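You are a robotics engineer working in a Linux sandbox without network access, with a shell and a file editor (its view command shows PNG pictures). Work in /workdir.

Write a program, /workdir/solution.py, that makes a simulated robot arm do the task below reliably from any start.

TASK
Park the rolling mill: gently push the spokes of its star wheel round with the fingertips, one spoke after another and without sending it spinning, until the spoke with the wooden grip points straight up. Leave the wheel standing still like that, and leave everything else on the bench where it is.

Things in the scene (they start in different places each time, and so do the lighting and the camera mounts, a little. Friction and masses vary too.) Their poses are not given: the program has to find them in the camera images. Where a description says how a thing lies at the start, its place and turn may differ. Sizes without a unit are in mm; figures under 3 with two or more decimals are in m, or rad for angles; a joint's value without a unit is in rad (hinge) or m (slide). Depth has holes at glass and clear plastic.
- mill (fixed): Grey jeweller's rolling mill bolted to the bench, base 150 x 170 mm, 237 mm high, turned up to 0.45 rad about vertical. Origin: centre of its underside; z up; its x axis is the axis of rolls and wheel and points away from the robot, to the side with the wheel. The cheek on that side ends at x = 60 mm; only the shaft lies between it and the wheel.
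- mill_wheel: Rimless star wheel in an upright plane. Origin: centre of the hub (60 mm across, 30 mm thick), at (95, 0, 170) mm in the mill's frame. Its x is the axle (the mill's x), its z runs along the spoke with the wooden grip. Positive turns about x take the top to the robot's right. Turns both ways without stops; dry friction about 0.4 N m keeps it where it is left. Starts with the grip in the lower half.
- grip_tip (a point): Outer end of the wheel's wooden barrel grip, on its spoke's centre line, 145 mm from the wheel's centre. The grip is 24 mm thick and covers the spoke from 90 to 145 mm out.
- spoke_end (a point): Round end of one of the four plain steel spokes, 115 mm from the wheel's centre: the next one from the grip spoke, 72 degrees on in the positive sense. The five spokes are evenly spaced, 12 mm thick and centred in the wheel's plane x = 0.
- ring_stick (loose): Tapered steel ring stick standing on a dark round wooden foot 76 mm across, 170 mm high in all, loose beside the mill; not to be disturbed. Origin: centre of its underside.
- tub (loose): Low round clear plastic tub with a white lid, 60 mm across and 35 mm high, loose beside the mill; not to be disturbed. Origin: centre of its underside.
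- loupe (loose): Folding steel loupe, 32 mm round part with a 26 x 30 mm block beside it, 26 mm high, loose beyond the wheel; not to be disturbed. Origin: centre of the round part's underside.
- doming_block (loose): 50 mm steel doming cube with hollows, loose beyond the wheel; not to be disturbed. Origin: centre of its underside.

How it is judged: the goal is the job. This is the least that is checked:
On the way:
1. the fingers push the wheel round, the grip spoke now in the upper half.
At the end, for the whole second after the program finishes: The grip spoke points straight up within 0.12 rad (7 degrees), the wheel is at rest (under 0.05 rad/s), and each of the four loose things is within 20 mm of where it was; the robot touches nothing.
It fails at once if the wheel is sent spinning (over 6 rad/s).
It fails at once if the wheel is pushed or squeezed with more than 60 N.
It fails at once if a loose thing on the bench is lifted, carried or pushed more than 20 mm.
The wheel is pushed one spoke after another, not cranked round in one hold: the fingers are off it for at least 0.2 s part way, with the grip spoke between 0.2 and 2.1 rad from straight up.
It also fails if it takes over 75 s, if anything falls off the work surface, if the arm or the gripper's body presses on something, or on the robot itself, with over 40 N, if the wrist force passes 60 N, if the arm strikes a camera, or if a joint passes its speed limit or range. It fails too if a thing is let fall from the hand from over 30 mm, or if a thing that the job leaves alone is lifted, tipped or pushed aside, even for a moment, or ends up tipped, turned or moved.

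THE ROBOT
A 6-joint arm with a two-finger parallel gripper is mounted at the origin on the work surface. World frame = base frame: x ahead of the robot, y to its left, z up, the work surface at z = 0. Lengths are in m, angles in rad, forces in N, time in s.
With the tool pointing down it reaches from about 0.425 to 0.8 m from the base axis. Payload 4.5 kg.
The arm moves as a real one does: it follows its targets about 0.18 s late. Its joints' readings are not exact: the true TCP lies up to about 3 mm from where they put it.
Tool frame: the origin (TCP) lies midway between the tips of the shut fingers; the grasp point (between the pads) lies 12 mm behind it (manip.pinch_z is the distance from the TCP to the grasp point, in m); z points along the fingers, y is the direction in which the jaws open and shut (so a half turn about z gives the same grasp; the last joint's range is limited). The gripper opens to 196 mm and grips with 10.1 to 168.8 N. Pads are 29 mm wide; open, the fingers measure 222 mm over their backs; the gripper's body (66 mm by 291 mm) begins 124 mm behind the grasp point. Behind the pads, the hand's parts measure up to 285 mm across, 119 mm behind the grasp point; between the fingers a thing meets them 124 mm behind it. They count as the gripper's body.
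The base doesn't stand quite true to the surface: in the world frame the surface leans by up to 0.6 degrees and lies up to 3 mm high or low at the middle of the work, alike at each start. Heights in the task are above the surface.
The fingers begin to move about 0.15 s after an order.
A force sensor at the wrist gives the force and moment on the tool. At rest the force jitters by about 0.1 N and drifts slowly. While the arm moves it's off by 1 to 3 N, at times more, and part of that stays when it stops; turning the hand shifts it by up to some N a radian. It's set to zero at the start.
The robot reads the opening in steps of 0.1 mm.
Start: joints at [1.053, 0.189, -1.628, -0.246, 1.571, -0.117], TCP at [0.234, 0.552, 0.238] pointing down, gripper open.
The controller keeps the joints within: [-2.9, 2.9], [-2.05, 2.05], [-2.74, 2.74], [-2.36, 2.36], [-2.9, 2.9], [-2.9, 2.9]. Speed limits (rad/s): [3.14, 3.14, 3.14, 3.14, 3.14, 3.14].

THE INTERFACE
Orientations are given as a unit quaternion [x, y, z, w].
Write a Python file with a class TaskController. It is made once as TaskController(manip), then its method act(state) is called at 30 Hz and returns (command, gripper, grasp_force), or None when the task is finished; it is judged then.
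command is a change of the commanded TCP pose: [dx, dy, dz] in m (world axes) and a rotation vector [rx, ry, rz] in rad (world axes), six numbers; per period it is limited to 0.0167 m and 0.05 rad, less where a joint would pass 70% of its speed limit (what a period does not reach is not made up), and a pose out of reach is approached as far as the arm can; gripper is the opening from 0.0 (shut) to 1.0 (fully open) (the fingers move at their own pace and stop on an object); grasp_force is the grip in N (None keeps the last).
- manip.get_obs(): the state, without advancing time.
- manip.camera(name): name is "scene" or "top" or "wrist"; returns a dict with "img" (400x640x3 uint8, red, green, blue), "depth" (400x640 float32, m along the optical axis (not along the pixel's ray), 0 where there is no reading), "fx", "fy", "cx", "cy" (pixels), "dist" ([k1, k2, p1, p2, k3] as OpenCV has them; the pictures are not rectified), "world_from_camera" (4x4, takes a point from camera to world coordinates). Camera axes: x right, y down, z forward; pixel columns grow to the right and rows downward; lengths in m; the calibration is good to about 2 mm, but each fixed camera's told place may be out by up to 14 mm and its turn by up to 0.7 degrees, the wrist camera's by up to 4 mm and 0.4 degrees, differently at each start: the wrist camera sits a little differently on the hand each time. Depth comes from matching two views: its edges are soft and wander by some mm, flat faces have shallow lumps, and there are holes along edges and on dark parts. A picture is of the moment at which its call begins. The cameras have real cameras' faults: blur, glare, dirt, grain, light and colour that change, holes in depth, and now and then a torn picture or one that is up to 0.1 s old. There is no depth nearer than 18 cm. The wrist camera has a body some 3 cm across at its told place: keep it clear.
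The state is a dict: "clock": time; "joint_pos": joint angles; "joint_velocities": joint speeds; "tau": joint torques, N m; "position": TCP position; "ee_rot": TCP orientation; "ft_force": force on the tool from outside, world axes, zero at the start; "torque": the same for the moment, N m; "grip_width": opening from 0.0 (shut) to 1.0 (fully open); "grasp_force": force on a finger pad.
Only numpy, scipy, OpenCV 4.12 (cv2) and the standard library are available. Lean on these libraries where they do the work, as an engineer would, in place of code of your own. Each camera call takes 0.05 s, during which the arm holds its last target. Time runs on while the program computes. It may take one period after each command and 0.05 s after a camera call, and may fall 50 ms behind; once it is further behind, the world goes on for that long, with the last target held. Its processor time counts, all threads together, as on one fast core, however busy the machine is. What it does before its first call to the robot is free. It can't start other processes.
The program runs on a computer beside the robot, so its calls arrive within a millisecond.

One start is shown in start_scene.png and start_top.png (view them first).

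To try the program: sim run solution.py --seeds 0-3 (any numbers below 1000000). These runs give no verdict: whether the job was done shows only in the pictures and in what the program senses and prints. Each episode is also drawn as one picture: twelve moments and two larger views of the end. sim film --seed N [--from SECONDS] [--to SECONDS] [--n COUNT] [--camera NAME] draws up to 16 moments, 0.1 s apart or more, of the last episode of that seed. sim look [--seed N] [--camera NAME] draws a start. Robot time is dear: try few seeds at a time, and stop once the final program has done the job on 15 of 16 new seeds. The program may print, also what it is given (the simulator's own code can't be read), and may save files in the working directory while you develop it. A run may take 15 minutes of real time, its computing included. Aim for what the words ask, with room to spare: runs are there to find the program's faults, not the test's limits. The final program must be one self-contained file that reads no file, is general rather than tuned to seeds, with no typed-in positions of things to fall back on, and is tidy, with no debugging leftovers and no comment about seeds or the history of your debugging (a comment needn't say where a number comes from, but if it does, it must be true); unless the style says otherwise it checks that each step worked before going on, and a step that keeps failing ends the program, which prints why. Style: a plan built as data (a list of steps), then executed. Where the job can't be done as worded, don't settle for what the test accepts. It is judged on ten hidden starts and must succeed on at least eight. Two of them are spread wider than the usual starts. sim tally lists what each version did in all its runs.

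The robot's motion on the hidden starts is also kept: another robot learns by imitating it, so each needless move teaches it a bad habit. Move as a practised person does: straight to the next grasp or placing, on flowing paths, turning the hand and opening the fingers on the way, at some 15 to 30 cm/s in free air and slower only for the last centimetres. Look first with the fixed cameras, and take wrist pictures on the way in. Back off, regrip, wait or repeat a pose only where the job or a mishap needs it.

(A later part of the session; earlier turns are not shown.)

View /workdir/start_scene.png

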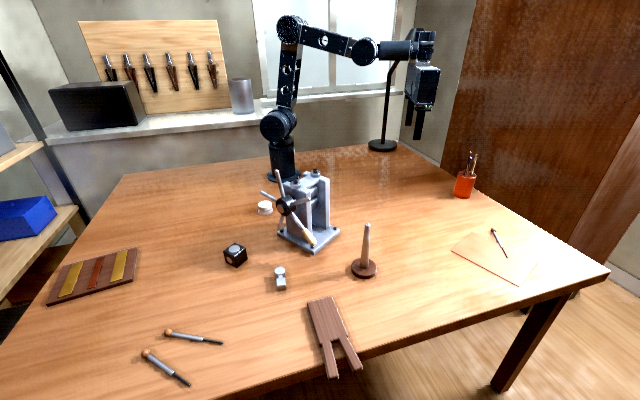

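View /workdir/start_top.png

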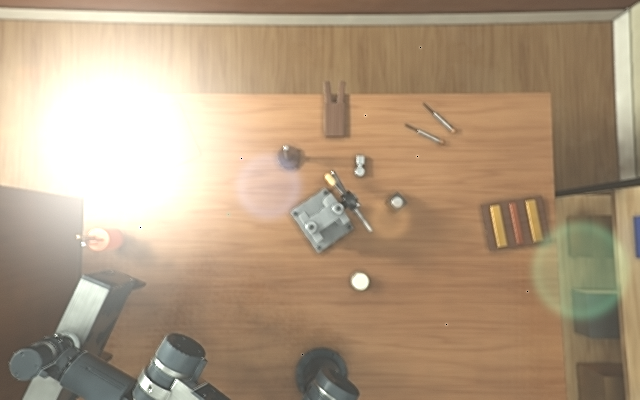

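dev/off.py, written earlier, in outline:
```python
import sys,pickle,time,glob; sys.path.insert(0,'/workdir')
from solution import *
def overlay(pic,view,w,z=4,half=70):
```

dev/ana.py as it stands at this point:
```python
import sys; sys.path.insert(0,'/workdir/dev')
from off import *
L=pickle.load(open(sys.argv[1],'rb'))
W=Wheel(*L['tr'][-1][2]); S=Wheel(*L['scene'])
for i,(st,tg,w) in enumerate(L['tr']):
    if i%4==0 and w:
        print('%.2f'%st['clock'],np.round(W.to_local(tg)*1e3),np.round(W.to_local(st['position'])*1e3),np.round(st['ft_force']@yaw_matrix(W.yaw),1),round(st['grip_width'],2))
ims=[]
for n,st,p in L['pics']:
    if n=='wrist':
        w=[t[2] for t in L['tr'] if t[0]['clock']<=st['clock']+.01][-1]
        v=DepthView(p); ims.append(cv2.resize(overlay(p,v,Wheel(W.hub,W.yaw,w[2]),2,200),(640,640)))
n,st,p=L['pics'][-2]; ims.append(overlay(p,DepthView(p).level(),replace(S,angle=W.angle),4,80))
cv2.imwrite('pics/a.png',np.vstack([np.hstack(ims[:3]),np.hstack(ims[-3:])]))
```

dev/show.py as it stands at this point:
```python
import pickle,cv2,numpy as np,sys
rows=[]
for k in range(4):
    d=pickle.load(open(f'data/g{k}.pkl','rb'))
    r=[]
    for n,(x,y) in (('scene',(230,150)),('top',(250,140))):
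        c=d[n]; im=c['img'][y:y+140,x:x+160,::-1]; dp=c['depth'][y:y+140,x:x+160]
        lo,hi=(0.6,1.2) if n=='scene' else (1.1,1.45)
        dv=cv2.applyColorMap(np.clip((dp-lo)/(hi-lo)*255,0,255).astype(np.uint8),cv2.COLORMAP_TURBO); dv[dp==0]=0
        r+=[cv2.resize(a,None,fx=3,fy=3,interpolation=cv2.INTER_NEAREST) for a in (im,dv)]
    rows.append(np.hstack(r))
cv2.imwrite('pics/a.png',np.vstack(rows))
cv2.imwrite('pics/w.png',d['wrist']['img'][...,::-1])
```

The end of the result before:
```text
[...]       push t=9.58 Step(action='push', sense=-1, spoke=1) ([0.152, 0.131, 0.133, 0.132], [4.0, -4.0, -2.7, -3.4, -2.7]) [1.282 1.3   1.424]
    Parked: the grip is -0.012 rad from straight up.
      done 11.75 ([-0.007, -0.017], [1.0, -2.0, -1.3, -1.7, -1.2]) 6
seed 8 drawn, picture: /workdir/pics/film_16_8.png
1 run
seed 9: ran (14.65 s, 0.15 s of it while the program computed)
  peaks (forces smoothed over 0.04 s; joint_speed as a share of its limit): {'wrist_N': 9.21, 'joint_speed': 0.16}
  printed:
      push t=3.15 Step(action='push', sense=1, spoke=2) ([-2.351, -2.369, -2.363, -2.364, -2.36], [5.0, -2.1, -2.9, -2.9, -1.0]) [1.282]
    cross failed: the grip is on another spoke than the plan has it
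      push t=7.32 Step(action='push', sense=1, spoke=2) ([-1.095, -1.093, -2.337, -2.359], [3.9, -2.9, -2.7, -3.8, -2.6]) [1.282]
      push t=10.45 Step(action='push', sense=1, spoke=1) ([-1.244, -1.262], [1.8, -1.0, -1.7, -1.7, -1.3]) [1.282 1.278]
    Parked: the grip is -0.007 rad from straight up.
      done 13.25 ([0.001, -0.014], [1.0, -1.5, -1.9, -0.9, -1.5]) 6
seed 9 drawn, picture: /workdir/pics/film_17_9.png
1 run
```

```bash
cd /workdir; sed -n '/^class TaskController/,$p' solution.py; awk 'length>105' solution.py; cat > dev/clear.py <<'E'
import sys; sys.path.insert(0,'/workdir/dev')
from off import *
L=pickle.load(open('data/f_under.pkl','rb')); T=np.array([t[0]['clock'] for t in L['tr']]); P=np.array([t[0]['position'] for t in L['tr']])
print('TCP speed cm/s', np.round(np.linalg.norm(P[3::3]-P[:-3:3],axis=1)/(T[3::3]-T[:-3:3])*100).astype(int).tolist()[:80])
# kinematic dry run: least finger gap to spokes and mill before the lead-in
class C(TaskController):
    def look(s,_):
        yield from s.settle(); s.wheel=s.frame=s.W; return make_plan(s.W.angle,'reach')
    def look_from_wrist(s):pass
    look_from_scene=check_ready=check_push=look_from_wrist
F=np.array([[x,y,z] for x in(-.0145,0,.0145) for y in np.linspace(-.013,.013,5) for z in np.arange(0,.13,.005)])
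for hub,yaw in(((.48,.2),.9),((.5,-.22),-.9),((.7,0),0),((.5,.25),-.5)):
  out=[]
  for A in(1.57,1.9,2.3,2.7,3.14,-1.57,-1.9,-2.3,-2.7,-3.14):
    c=C(None); c.W=W=Wheel(np.array([*hub,.17]),yaw,A); p=np.array([.234,.552,.238]); t=0; g=gb=rm=9
    while c.act(dict(clock=t,position=p.copy(),ee_rot=[.8337,.5522,0,0],ft_force=np.zeros(3))) is not None:
        t+=1/30; p+=(c.target-p)*.2; l=W.to_local(p); rm=min(rm,np.hypot(*p[:2])); gb=min(gb,body_distance(F+l).min())
        k=2 if c.wheel.angle==A else 1; st=Step('',-int(np.sign(A)),k); lead=pushing_point(st.lean(c.wheel)-LEAD_IN,st.sense)
        if c.wheel.angle==0: continue
        if getattr(c,'k',0)!=k: c.k=k; c.free=k==2; c.arr=False
        if l[2]>.1: c.free=True
        if np.linalg.norm(l-lead)<.012: c.arr=True
        if c.free and not c.arr: g=min(g,spoke_distance(F+l,c.wheel.angle).min())
    out.append((round(g*1e3),round(gb*1e3),round(rm,2)))
  print(hub,yaw,[tuple(map(float,o)) for o in out])
E
python3 dev/clear.py | grep -v Parked
```

```text
class TaskController:
    def __init__(self, manip):
        self.manip = manip
        self.state = None
        self.wheel = None           # best estimate, in the arm's frame
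        self.frame = None           # the frame that paths run in; eases towards self.wheel
        self.in_scene = None        # the wheel where the scene camera sees it
        self.wrist_poses = []       # hub and yaw from each good wrist picture
        self.sightings = []         # (view, wheel seen in it) since the wheel was last touched
        self.stroke_ends = [PITCH + GIVE]   # estimates of the lean to command at a stroke's end
        self.unchecked = None       # the last push, until its result has been seen
        self.target = None          # commanded TCP position
        self.hand = None            # commanded TCP orientation
        self.speed = 0.0            # of the target, at the end of the last path
        self.program = self.run()

    def act(self, state):
        self.state = state
        command = next(self.program, None)
        return None if command is None else (command, SHUT, SHUT_FORCE)

    def run(self):
        """Execute the plan; after a failed step, get clear, look again and plan anew."""
        self.target = np.array(self.state["position"], dtype=float)
        self.hand = Rotation.from_quat(self.state["ee_rot"])
        plan, failures = [Step("look")], 0
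        while plan:
            step = plan.pop(0)
            try:
                plan += (yield from getattr(self, step.action)(step)) or []
            except StepFailed as failure:
                failures += 1
                print(f"{step.action} failed: {failure}")
                if failures >= MAX_FAILURES or self.state["clock"] > LAST_RETRY:
                    if self.wheel is not None:
                        yield from self.rise_clear()
                    print("Giving up: the wheel is not known to be parked.")
                    return
                plan = [Step("look" if self.wheel is None else "recover")]
        print(f"Parked: the grip is {self.wheel.angle:+.3f} rad from straight up.")

    # Steps. Each is a generator of commands, and may return further steps for the plan.

    def look(self, _):
        """Find the mill and the grip with the fixed cameras, and plan the job."""
        yield from self.settle()
        top, scene = (DepthView(self.manip.camera(name)).level() for name in ("top", "scene"))
        try:
            from_top, self.in_scene = survey(top, scene, first=top)
        except StepFailed:
            from_top, self.in_scene = survey(top, scene, first=scene)
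        self.wheel = self.frame = replace(self.in_scene, hub=(from_top.hub + self.in_scene.hub) / 2)
        self.sightings = [(scene, self.in_scene)]
        return make_plan(self.wheel.angle, "reach")

    def reach(self, step):
        """Swing over to the wheel, turning the hand, and locate it with the wrist camera."""
        corner = self.frame.to_world(corner_above(step, self.wheel))
        ends = np.array([self.target[:2], corner[:2]])
        outwards = ends.sum(axis=0) / np.linalg.norm(ends.sum(axis=0))
        bend = np.append(outwards * np.linalg.norm(ends, axis=1).mean(), corner[2] + 0.02)
        polygon = self.frame.to_local(np.array([self.target, bend, short_of(corner, bend)]))
        path = Path(polygon, [TRAVEL_SPEED, TRAVEL_SPEED, NEAR_SPEED], self.speed, NEAR_SPEED)
        yield from self.follow(path, [(left, self.look_from_wrist) for left in WRIST_LOOKS])
        self.check_ready()

    def cross(self, step):
        """Lift off and pass over the spokes to the next one, checking the last push on the way."""
        here, corner = self.frame.to_local(self.target), corner_above(step, self.wheel)
        apex = np.array([0.0, here[1] + 0.1 * (corner[1] - here[1]), corner[2]])
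        path = Path([here, apex, short_of(corner, apex)], NEAR_SPEED, self.speed, PUSH_SPEED)
        yield from self.follow(path, [(0.05, self.look_from_scene), (0.01, self.look_from_wrist)])
        self.check_push()

    def push(self, step):
        """Come down behind a spoke and push it round until it is one pitch past upright."""
        lean, last = step.lean(self.wheel), np.median(self.stroke_ends)
        first = min(lean, last) - LEAD_IN
        leans = np.linspace(first, last, 2 + int((last - first) / 0.12))
        polygon = [self.frame.to_local(self.target), corner_above(step, self.wheel),
                   *(pushing_point(each, step.sense) for each in leans)]
        speeds = [NEAR_SPEED, NEAR_SPEED,
                  *np.interp(np.abs(leans - lean), [0.08, 0.25], [TOUCH_SPEED, PUSH_SPEED])]
        yield from self.follow(Path(polygon, speeds, self.speed, 0.0))
        yield from self.settle()
        self.unchecked, self.sightings = step, []
        self.wheel = replace(self.wheel, angle=step.sense * (1 - step.spoke) * PITCH)

    def withdraw(self, _):
        """Lift the fingers off the spoke and check that the grip points up."""
        here = self.frame.to_local(self.target)
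        yield from self.follow(Path([here, here + [0, 0, WITHDRAWAL]], NEAR_SPEED, self.speed, 0.0))
        self.look_from_scene()
        self.look_from_wrist()
        self.check_push()
        if abs(self.wheel.angle) > PARKED:
            raise StepFailed(f"the grip is {self.wheel.angle:+.3f} rad from straight up")

    def recover(self, _):
        """Rise clear of the wheel, see how it stands now, and plan from there."""
        yield from self.rise_clear()
        self.unchecked, self.sightings = None, []
        self.look_from_scene()
        self.look_from_wrist()
        self.wheel = replace(self.wheel, angle=self.seen_grip())
        self.check_ready()
        return make_plan(self.wheel.angle, "cross")

    # Checks

    def seen_grip(self):
        """The grip's angle by the pictures since the wheel was last touched."""
        if not self.sightings:
            raise StepFailed("no camera sees the wheel")
        return find_grip(self.sightings, self.wheel.angle)

    def check_grip(self):
        if abs(wrap(self.seen_grip() - self.wheel.angle)) > PITCH / 2:
            raise StepFailed("the grip is on another spoke than the plan has it")

    def check_ready(self):
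        if not self.wrist_poses:
            raise StepFailed("the wrist camera did not find the wheel")
        if self.state["grip_width"] > 0.02:
            raise StepFailed("the fingers did not shut")
        self.check_grip()

    def check_push(self):
        """Compare where the last push left its spoke with the plan, and correct the next one."""
        step, self.unchecked = self.unchecked, None
        if step is None:
            return
        self.check_grip()
        overshoot = step.lean(self.wheel) - PITCH
        if abs(overshoot) > STROKE_TOLERANCE:
            raise StepFailed(f"the push left the spoke {overshoot:+.2f} rad off")
        self.stroke_ends.append(np.median(self.stroke_ends) - overshoot)

    # Looking. A picture that does not show the wheel clearly is left out.

    def without_fingers(self, view, seen, stride=1):
        """The points of a view that has the wheel at `seen`, less those of the fingers."""
        points = view.points_near(seen, stride)
        from_tip = seen.to_local(points) - self.wheel.to_local(np.asarray(self.state["position"]))
        return points[(np.abs(from_tip[:, :2]).max(axis=1) > 0.03) | (from_tip[:, 2] < -0.008)]

    def note_sighting(self, view, seen):
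        self.sightings.append((view, seen))
        offsets = [wrap(each.angle - self.wheel.angle, PITCH) for _, each in self.sightings]
        self.wheel = replace(self.wheel, angle=self.wheel.angle + np.median(offsets))

    def look_from_scene(self):
        """Measure the wheel's angle."""
        with suppress(StepFailed):
            view = DepthView(self.manip.camera("scene")).level()
            guess = replace(self.in_scene, angle=self.wheel.angle)
            self.note_sighting(view, fit_wheel(self.without_fingers(view, guess), guess))

    def look_from_wrist(self):
        """Measure the wheel's angle and place; the median outvotes a late or torn picture."""
        def distance(local):
            return np.minimum(body_distance(local), spoke_distance(local, self.wheel.angle))

        with suppress(StepFailed):
            view = DepthView(self.manip.camera("wrist"))
            points = self.without_fingers(view, self.wheel, stride=4)
            seen = fit_wheel(points, slide_into_place(view, points, [self.wheel], distance))
            self.note_sighting(view, seen)
            if self.unchecked is None:      # a push is corrected in the frame that it was made in
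                self.wrist_poses.append([*seen.hub, seen.yaw])
                pose = np.median(self.wrist_poses, axis=0)
                self.wheel = replace(self.wheel, hub=pose[:3], yaw=pose[3])

    # Moving

    def command_to(self, point, hand):
        """The command, within one period's limits, towards a point in the wheel frame."""
        self.frame = Wheel(self.frame.hub + 0.2 * (self.wheel.hub - self.frame.hub),
                           self.frame.yaw + 0.2 * (self.wheel.yaw - self.frame.yaw))
        shift = self.frame.to_world(point) - self.target
        shift *= MAX_SHIFT / max(np.linalg.norm(shift), MAX_SHIFT)
        turn = (hand * self.hand.inv()).as_rotvec()
        turn *= MAX_TURN / max(np.linalg.norm(turn), MAX_TURN)
        self.target = self.target + shift
        self.hand = Rotation.from_rotvec(turn) * self.hand
        return np.concatenate([shift, turn])

    def follow(self, path, looks=(), max_force=MAX_FORCE):
        """Run along a path, lining up the hand; `looks` holds (distance left, method) pairs."""
        looks, first_hand, time, clock = list(looks), self.hand, 0.0, self.state["clock"]
        while time < path.times[-1]:
            time += np.clip(self.state["clock"] - clock, PERIOD, 2 * PERIOD)
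            clock = self.state["clock"]
            point, left = path.at(time)
            # Fingers down, jaws in the wheel's plane, wrist camera on the side away from the mill.
            turn = (Rotation.from_euler("xz", [np.pi, self.frame.yaw]) * first_hand.inv()).as_rotvec()
            share = (1 - np.cos(np.pi * min(1.0, time / path.times[-1]))) / 2
            yield self.command_to(point, Rotation.from_rotvec(share * turn) * first_hand)
            force = np.linalg.norm(self.state["ft_force"])
            if force > max_force:
                raise StepFailed(f"the hand met {force:.0f} N")
            if looks and left < looks[0][0]:
                looks.pop(0)[1]()
        self.speed = path.end_speed

    def settle(self):
        """Let the arm, which runs late, come to the end of its move."""
        for _ in range(12):
            before = np.array(self.state["position"])
            yield np.zeros(6)
            if np.linalg.norm(self.state["position"] - before) < SETTLED_SPEED * PERIOD:
                return

    def rise_clear(self):
        """From where the fingers really are, which takes off any load, rise above the grip."""
        here = self.frame.to_local(np.asarray(self.state["position"]))
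        above = np.array([here[0], here[1], max(here[2] + 0.001, GRIP_TO + CLEARANCE)])
        yield from self.follow(Path([here, above], NEAR_SPEED, 0.0, 0.0), max_force=np.inf)
        yield from self.settle()
TCP speed cm/s [0, 2, 8, 15, 22, 26, 27, 27, 27, 27, 27, 26, 26, 26, 25, 21, 19, 16, 20, 16, 19, 14, 14, 13, 12, 13, 12, 9, 7, 7, 7, 6, 9, 11, 12, 12, 12, 11, 7, 3, 1, 2, 9, 15, 18, 19, 19, 17, 18, 17, 11, 13, 13, 12, 13, 13, 11, 7, 6, 7, 7, 6, 7, 10, 11, 12, 12, 12, 12, 12, 8, 3, 1, 1, 7, 13, 13, 4, 1, 6]
Traceback (most recent call last):
  File "/workdir/dev/clear.py", line 18, in <module>
    k=2 if c.wheel.angle==A else 1; st=Step('',-int(np.sign(A)),k); lead=pushing_point(st.lean(c.wheel)-LEAD_IN,st.sense)
           ^^^^^^^^^^^^^
AttributeError: 'NoneType' object has no attribute 'angle'
```

```bash
cd /workdir; sed -i 's/^        k=2 if c.wheel/        if c.wheel is None: continue\n        k=2 if c.wheel/' dev/clear.py; python3 dev/clear.py | grep -v Parked | tail -4
```

```text
(0.48, 0.2) 0.9 [(18.0, 21.0, 0.49), (18.0, 21.0, 0.49), (18.0, 21.0, 0.49), (18.0, 21.0, 0.49), (-6.0, 21.0, 0.49), (18.0, 21.0, 0.5), (18.0, 21.0, 0.5), (18.0, 21.0, 0.5), (18.0, 21.0, 0.49), (-6.0, 21.0, 0.48)]
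(0.5, -0.22) -0.9 [(18.0, 21.0, 0.5), (18.0, 21.0, 0.49), (18.0, 21.0, 0.47), (18.0, 21.0, 0.45), (-6.0, 21.0, 0.44), (18.0, 21.0, 0.47), (18.0, 21.0, 0.49), (18.0, 21.0, 0.5), (18.0, 21.0, 0.52), (-6.0, 21.0, 0.52)]
(0.7, 0) 0 [(18.0, 21.0, 0.58), (18.0, 21.0, 0.58), (18.0, 21.0, 0.58), (18.0, 21.0, 0.57), (-6.0, 21.0, 0.57), (18.0, 21.0, 0.58), (18.0, 21.0, 0.58), (18.0, 21.0, 0.58), (18.0, 21.0, 0.59), (-6.0, 21.0, 0.59)]
(0.5, 0.25) -0.5 [(18.0, 21.0, 0.52), (18.0, 21.0, 0.52), (18.0, 21.0, 0.52), (18.0, 21.0, 0.5), (-6.0, 21.0, 0.47), (18.0, 21.0, 0.5), (18.0, 21.0, 0.5), (18.0, 21.0, 0.5), (18.0, 21.0, 0.5), (-6.0, 21.0, 0.5)]
```

```bash
cd /workdir; cat >> dev/clear.py <<'E'
for A in (3.14,-3.14):
    c=C(None); c.W=W=Wheel(np.array([.6,0,.17]),0,A); p=np.array([.234,.552,.238]); t=0; o=[]
    while c.act(dict(clock=t,position=p.copy(),ee_rot=[.8337,.5522,0,0],ft_force=np.zeros(3))) is not None:
        t+=1/30; p+=(c.target-p)*.2; l=W.to_local(p); d=spoke_distance(F+l,A); o.append((*np.round(l[1:]*1e3).tolist(),round(d.min()*1e3)))
        if d.min()<0: print('contact',A,F[d.argmin()],o[-36::3]); break
E
python3 dev/clear.py | grep contact; sim run solution.py --seeds 100-103
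```

```text
contact 3.14 [0.    0.013 0.025] [(-81.0, 126.0, 32), (-94.0, 119.0, 30), (-103.0, 108.0, 27), (-107.0, 95.0, 25), (-108.0, 82.0, 25), (-107.0, 69.0, 24), (-105.0, 57.0, 22), (-103.0, 51.0, 20), (-99.0, 51.0, 16), (-95.0, 53.0, 12), (-90.0, 56.0, 8), (-86.0, 59.0, 3)]
contact -3.14 [ 0.    -0.013  0.025] [(148.0, 126.0, 75), (135.0, 119.0, 60), (125.0, 108.0, 46), (118.0, 95.0, 36), (114.0, 81.0, 31), (110.0, 68.0, 27), (107.0, 57.0, 24), (103.0, 51.0, 21), (99.0, 51.0, 17), (95.0, 53.0, 12), (90.0, 56.0, 8), (86.0, 59.0, 3)]
seed 100: ran (10.0 s, 0.13 s of it while the program computed)
  peaks (forces smoothed over 0.04 s; joint_speed as a share of its limit): {'wrist_N': 8.77, 'joint_speed': 0.19}
  printed:
    Parked: the grip is -0.018 rad from straight up.
seed 101: ran (11.3 s, 0.13 s of it while the program computed)
  peaks (forces smoothed over 0.04 s; joint_speed as a share of its limit): {'wrist_N': 8.73, 'joint_speed': 0.18}
  printed:
    Parked: the grip is +0.020 rad from straight up.
seed 102: ran (10.12 s, 0.12 s of it while the program computed)
  peaks (forces smoothed over 0.04 s; joint_speed as a share of its limit): {'wrist_N': 8.81, 'joint_speed': 0.16}
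  printed:
    Parked: the grip is -0.017 rad from straight up.
seed 103: ran (10.34 s, 0.14 s of it while the program computed)
  peaks (forces smoothed over 0.04 s; joint_speed as a share of its limit): {'wrist_N': 8.56, 'joint_speed': 0.18}
  printed:
    Parked: the grip is +0.011 rad from straight up.
seed 100 drawn, picture: /workdir/pics/film_21_100.png
seed 101 drawn, picture: /workdir/pics/film_21_101.png
seed 102 drawn, picture: /workdir/pics/film_21_102.png
seed 103 drawn, picture: /workdir/pics/film_21_103.png
4 run
```

```bash
cd /workdir; for s in 104-107 108-111 112-115; do sim run solution.py --seeds $s | grep -v drawn; done; sim tally; python3 - <<'E'
import cv2,glob,numpy as np
ims=[]
for s in range(100,116):
    im=cv2.imread(glob.glob(f'pics/film_*_{s}.png')[0])
    a=im[0:225,0:300]; b=im[450:675,900:1200]
    r=np.hstack([cv2.resize(x[45:205,80:220],None,fx=1.75,fy=1.75,interpolation=cv2.INTER_CUBIC) for x in(a,b)])
    cv2.putText(r,str(s),(4,18),0,.6,(0,255,255),2); ims.append(r)
cv2.imwrite('pics/a.png',np.vstack([np.hstack(ims[i:i+4]) for i in range(0,16,4)]))
E
```

View /workdir/pics/a.png

```text
seed 104: ran (10.5 s, 0.13 s of it while the program computed)
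  peaks (forces smoothed over 0.04 s; joint_speed as a share of its limit): {'wrist_N': 8.49, 'joint_speed': 0.17}
  printed:
    Parked: the grip is +0.001 rad from straight up.
seed 105: ran (10.52 s, 0.15 s of it while the program computed)
  peaks (forces smoothed over 0.04 s; joint_speed as a share of its limit): {'wrist_N': 7.96, 'joint_speed': 0.18}
  printed:
    Parked: the grip is +0.003 rad from straight up.
seed 106: ran (11.42 s, 0.12 s of it while the program computed)
  peaks (forces smoothed over 0.04 s; joint_speed as a share of its limit): {'wrist_N': 8.21, 'joint_speed': 0.17}
  printed:
    Parked: the grip is +0.004 rad from straight up.
seed 107: ran (9.79 s, 0.16 s of it while the program computed)
  peaks (forces smoothed over 0.04 s; joint_speed as a share of its limit): {'wrist_N': 9.19, 'joint_speed': 0.16}
  printed:
    Parked: the grip is +0.005 rad from straight up.
4 run
seed 108: ran (10.54 s, 0.14 s of it while the program computed)
  peaks (forces smoothed over 0.04 s; joint_speed as a share of its limit): {'wrist_N': 9.16, 'joint_speed': 0.18}
  printed:
    Parked: the grip is +0.014 rad from straight up.
seed 109: ran (10.13 s, 0.1 s of it while the program computed)
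  peaks (forces smoothed over 0.04 s; joint_speed as a share of its limit): {'wrist_N': 9.43, 'joint_speed': 0.18}
  printed:
    Parked: the grip is +0.004 rad from straight up.
seed 110: ran (10.11 s, 0.11 s of it while the program computed)
  peaks (forces smoothed over 0.04 s; joint_speed as a share of its limit): {'wrist_N': 8.0, 'joint_speed': 0.17}
  printed:
    Parked: the grip is -0.015 rad from straight up.
seed 111: ran (11.65 s, 0.15 s of it while the program computed)
  peaks (forces smoothed over 0.04 s; joint_speed as a share of its limit): {'wrist_N': 9.27, 'joint_speed': 0.16}
  printed:
    Parked: the grip is -0.003 rad from straight up.
4 run
seed 112: ran (10.82 s, 0.12 s of it while the program computed)
  peaks (forces smoothed over 0.04 s; joint_speed as a share of its limit): {'wrist_N': 8.88, 'joint_speed': 0.17}
  printed:
    Parked: the grip is +0.007 rad from straight up.
seed 113: ran (10.82 s, 0.15 s of it while the program computed)
  peaks (forces smoothed over 0.04 s; joint_speed as a share of its limit): {'wrist_N': 9.25, 'joint_speed': 0.2}
  printed:
    Parked: the grip is +0.017 rad from straight up.
seed 114: ran (10.57 s, 0.17 s of it while the program computed)
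  peaks (forces smoothed over 0.04 s; joint_speed as a share of its limit): {'wrist_N': 9.06, 'joint_speed': 0.17}
  printed:
    Parked: the grip is +0.023 rad from straight up.
seed 115: ran (11.23 s, 0.13 s of it while the program computed)
  peaks (forces smoothed over 0.04 s; joint_speed as a share of its limit): {'wrist_N': 8.64, 'joint_speed': 0.18}
  printed:
    Parked: the grip is -0.027 rad from straight up.
4 run
version 1, dev/grab.py: 4 runs, on seeds 0-3; peak wrist force 0 N, highest fall 0 mm, largest shift of a thing to be left alone 0 mm
version 2, dev/logged.py: 1 runs, on seeds 3; peak wrist force 9 N, highest fall 0 mm, largest shift of a thing to be left alone 0 mm
version 3, dev/logged.py: 6 runs, on seeds 0-2,4-6; peak wrist force 9 N, highest fall 0 mm, largest shift of a thing to be left alone 0 mm
version 4, dev/fault_over.py: 1 runs, on seeds 7; peak wrist force 8 N, highest fall 0 mm, largest shift of a thing to be left alone 0 mm
version 5, dev/fault_under.py: 1 runs, on seeds 8; peak wrist force 8 N, highest fall 0 mm, largest shift of a thing to be left alone 0 mm
version 6, dev/fault_miss.py: 1 runs, on seeds 9; peak wrist force 9 N, highest fall 0 mm, largest shift of a thing to be left alone 0 mm
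version 7, dev/fault_over.py: 1 runs, on seeds 7; peak wrist force 8 N, highest fall 0 mm, largest shift of a thing to be left alone 0 mm
version 8, dev/fault_under.py: 1 runs, on seeds 8; peak wrist force 8 N, highest fall 0 mm, largest shift of a thing to be left alone 0 mm
version 9, dev/fault_miss.py: 1 runs, on seeds 9; peak wrist force 9 N, highest fall 0 mm, largest shift of a thing to be left alone 0 mm
version 10, solution.py as it stands: 16 runs, on seeds 100-115; peak wrist force 9 N, highest fall 0 mm, largest shift of a thing to be left alone 0 mm
```

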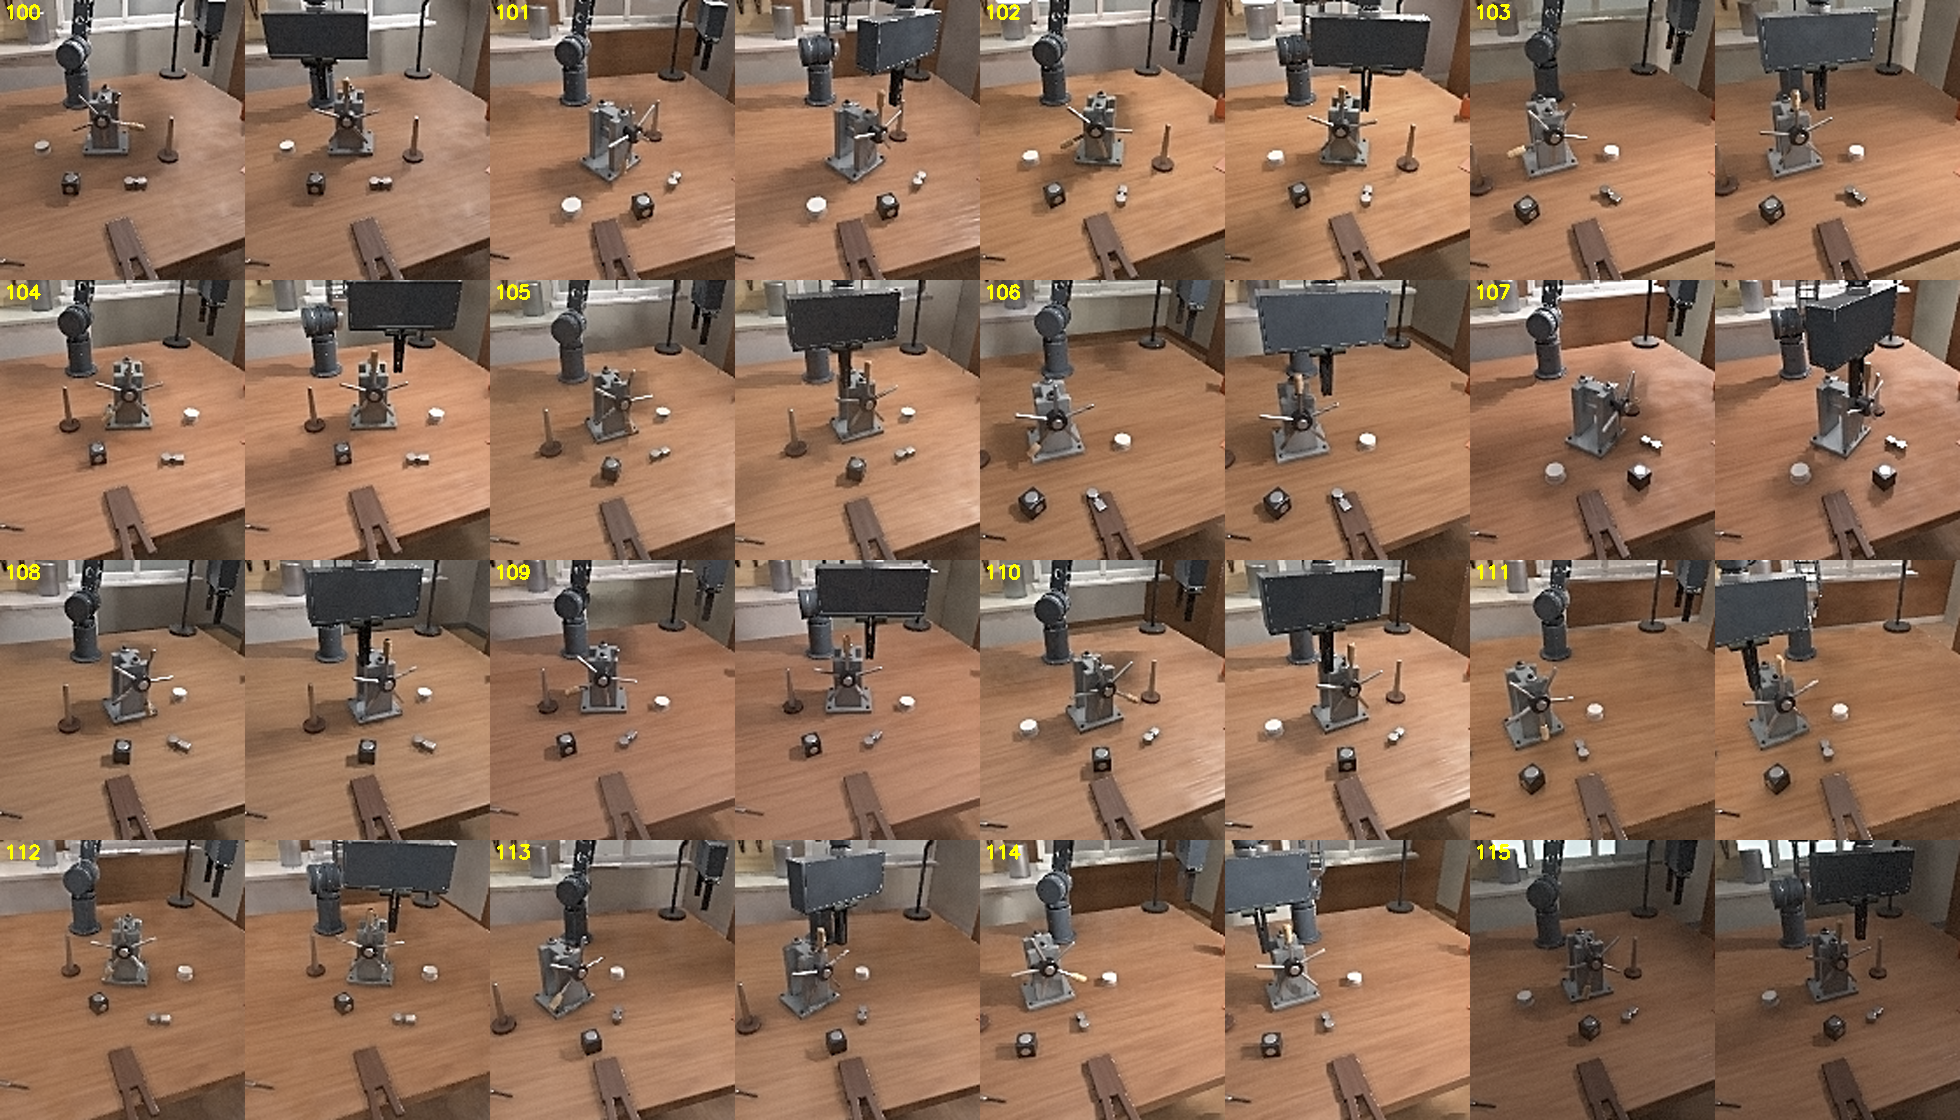

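```bash
cd /workdir; python3 - <<'E'
import cv2,glob,numpy as np
ims=[]
for s in range(100,116):
    im=cv2.imread(glob.glob(f'pics/film_*_{s}.png')[0]); r=im[820:1020,60:540].copy()
    cv2.putText(r,str(s),(4,18),0,.6,(0,255,255),2); ims.append(r)
cv2.imwrite('pics/a.png',np.vstack([np.hstack(ims[i:i+4]) for i in range(0,16,4)]))
E
rm -rf data __pycache__ dev/__pycache__; grep -nE "open\(|pickle|seed" solution.py; wc -l solution.py
```

View /workdir/pics/a.png

```text
600 solution.py
```

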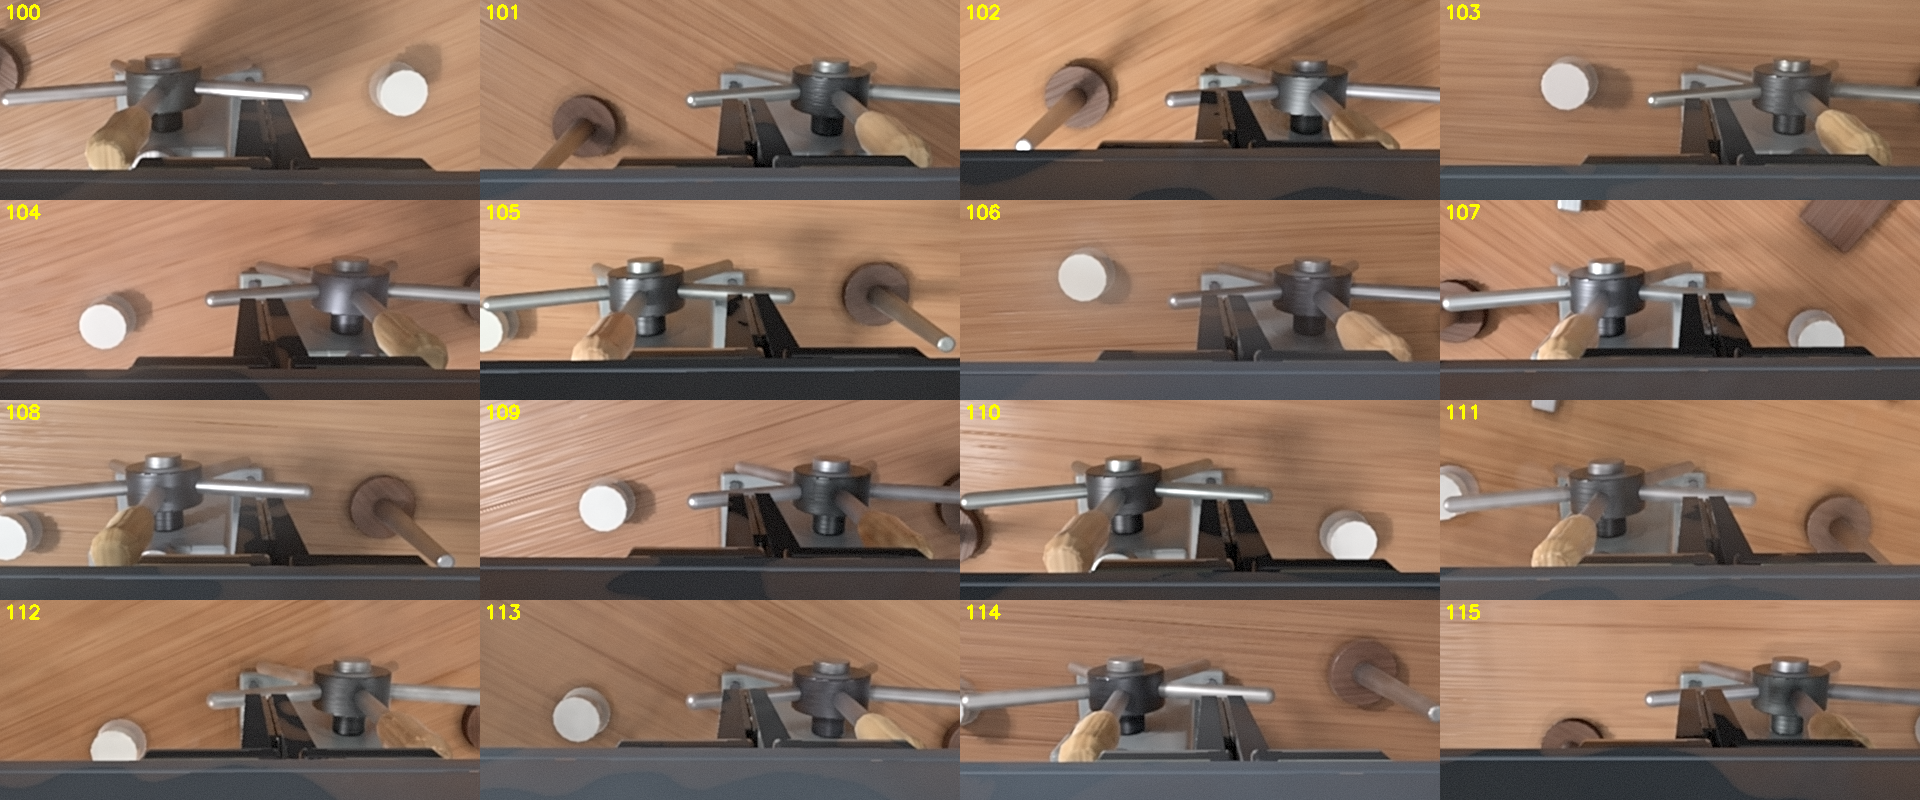

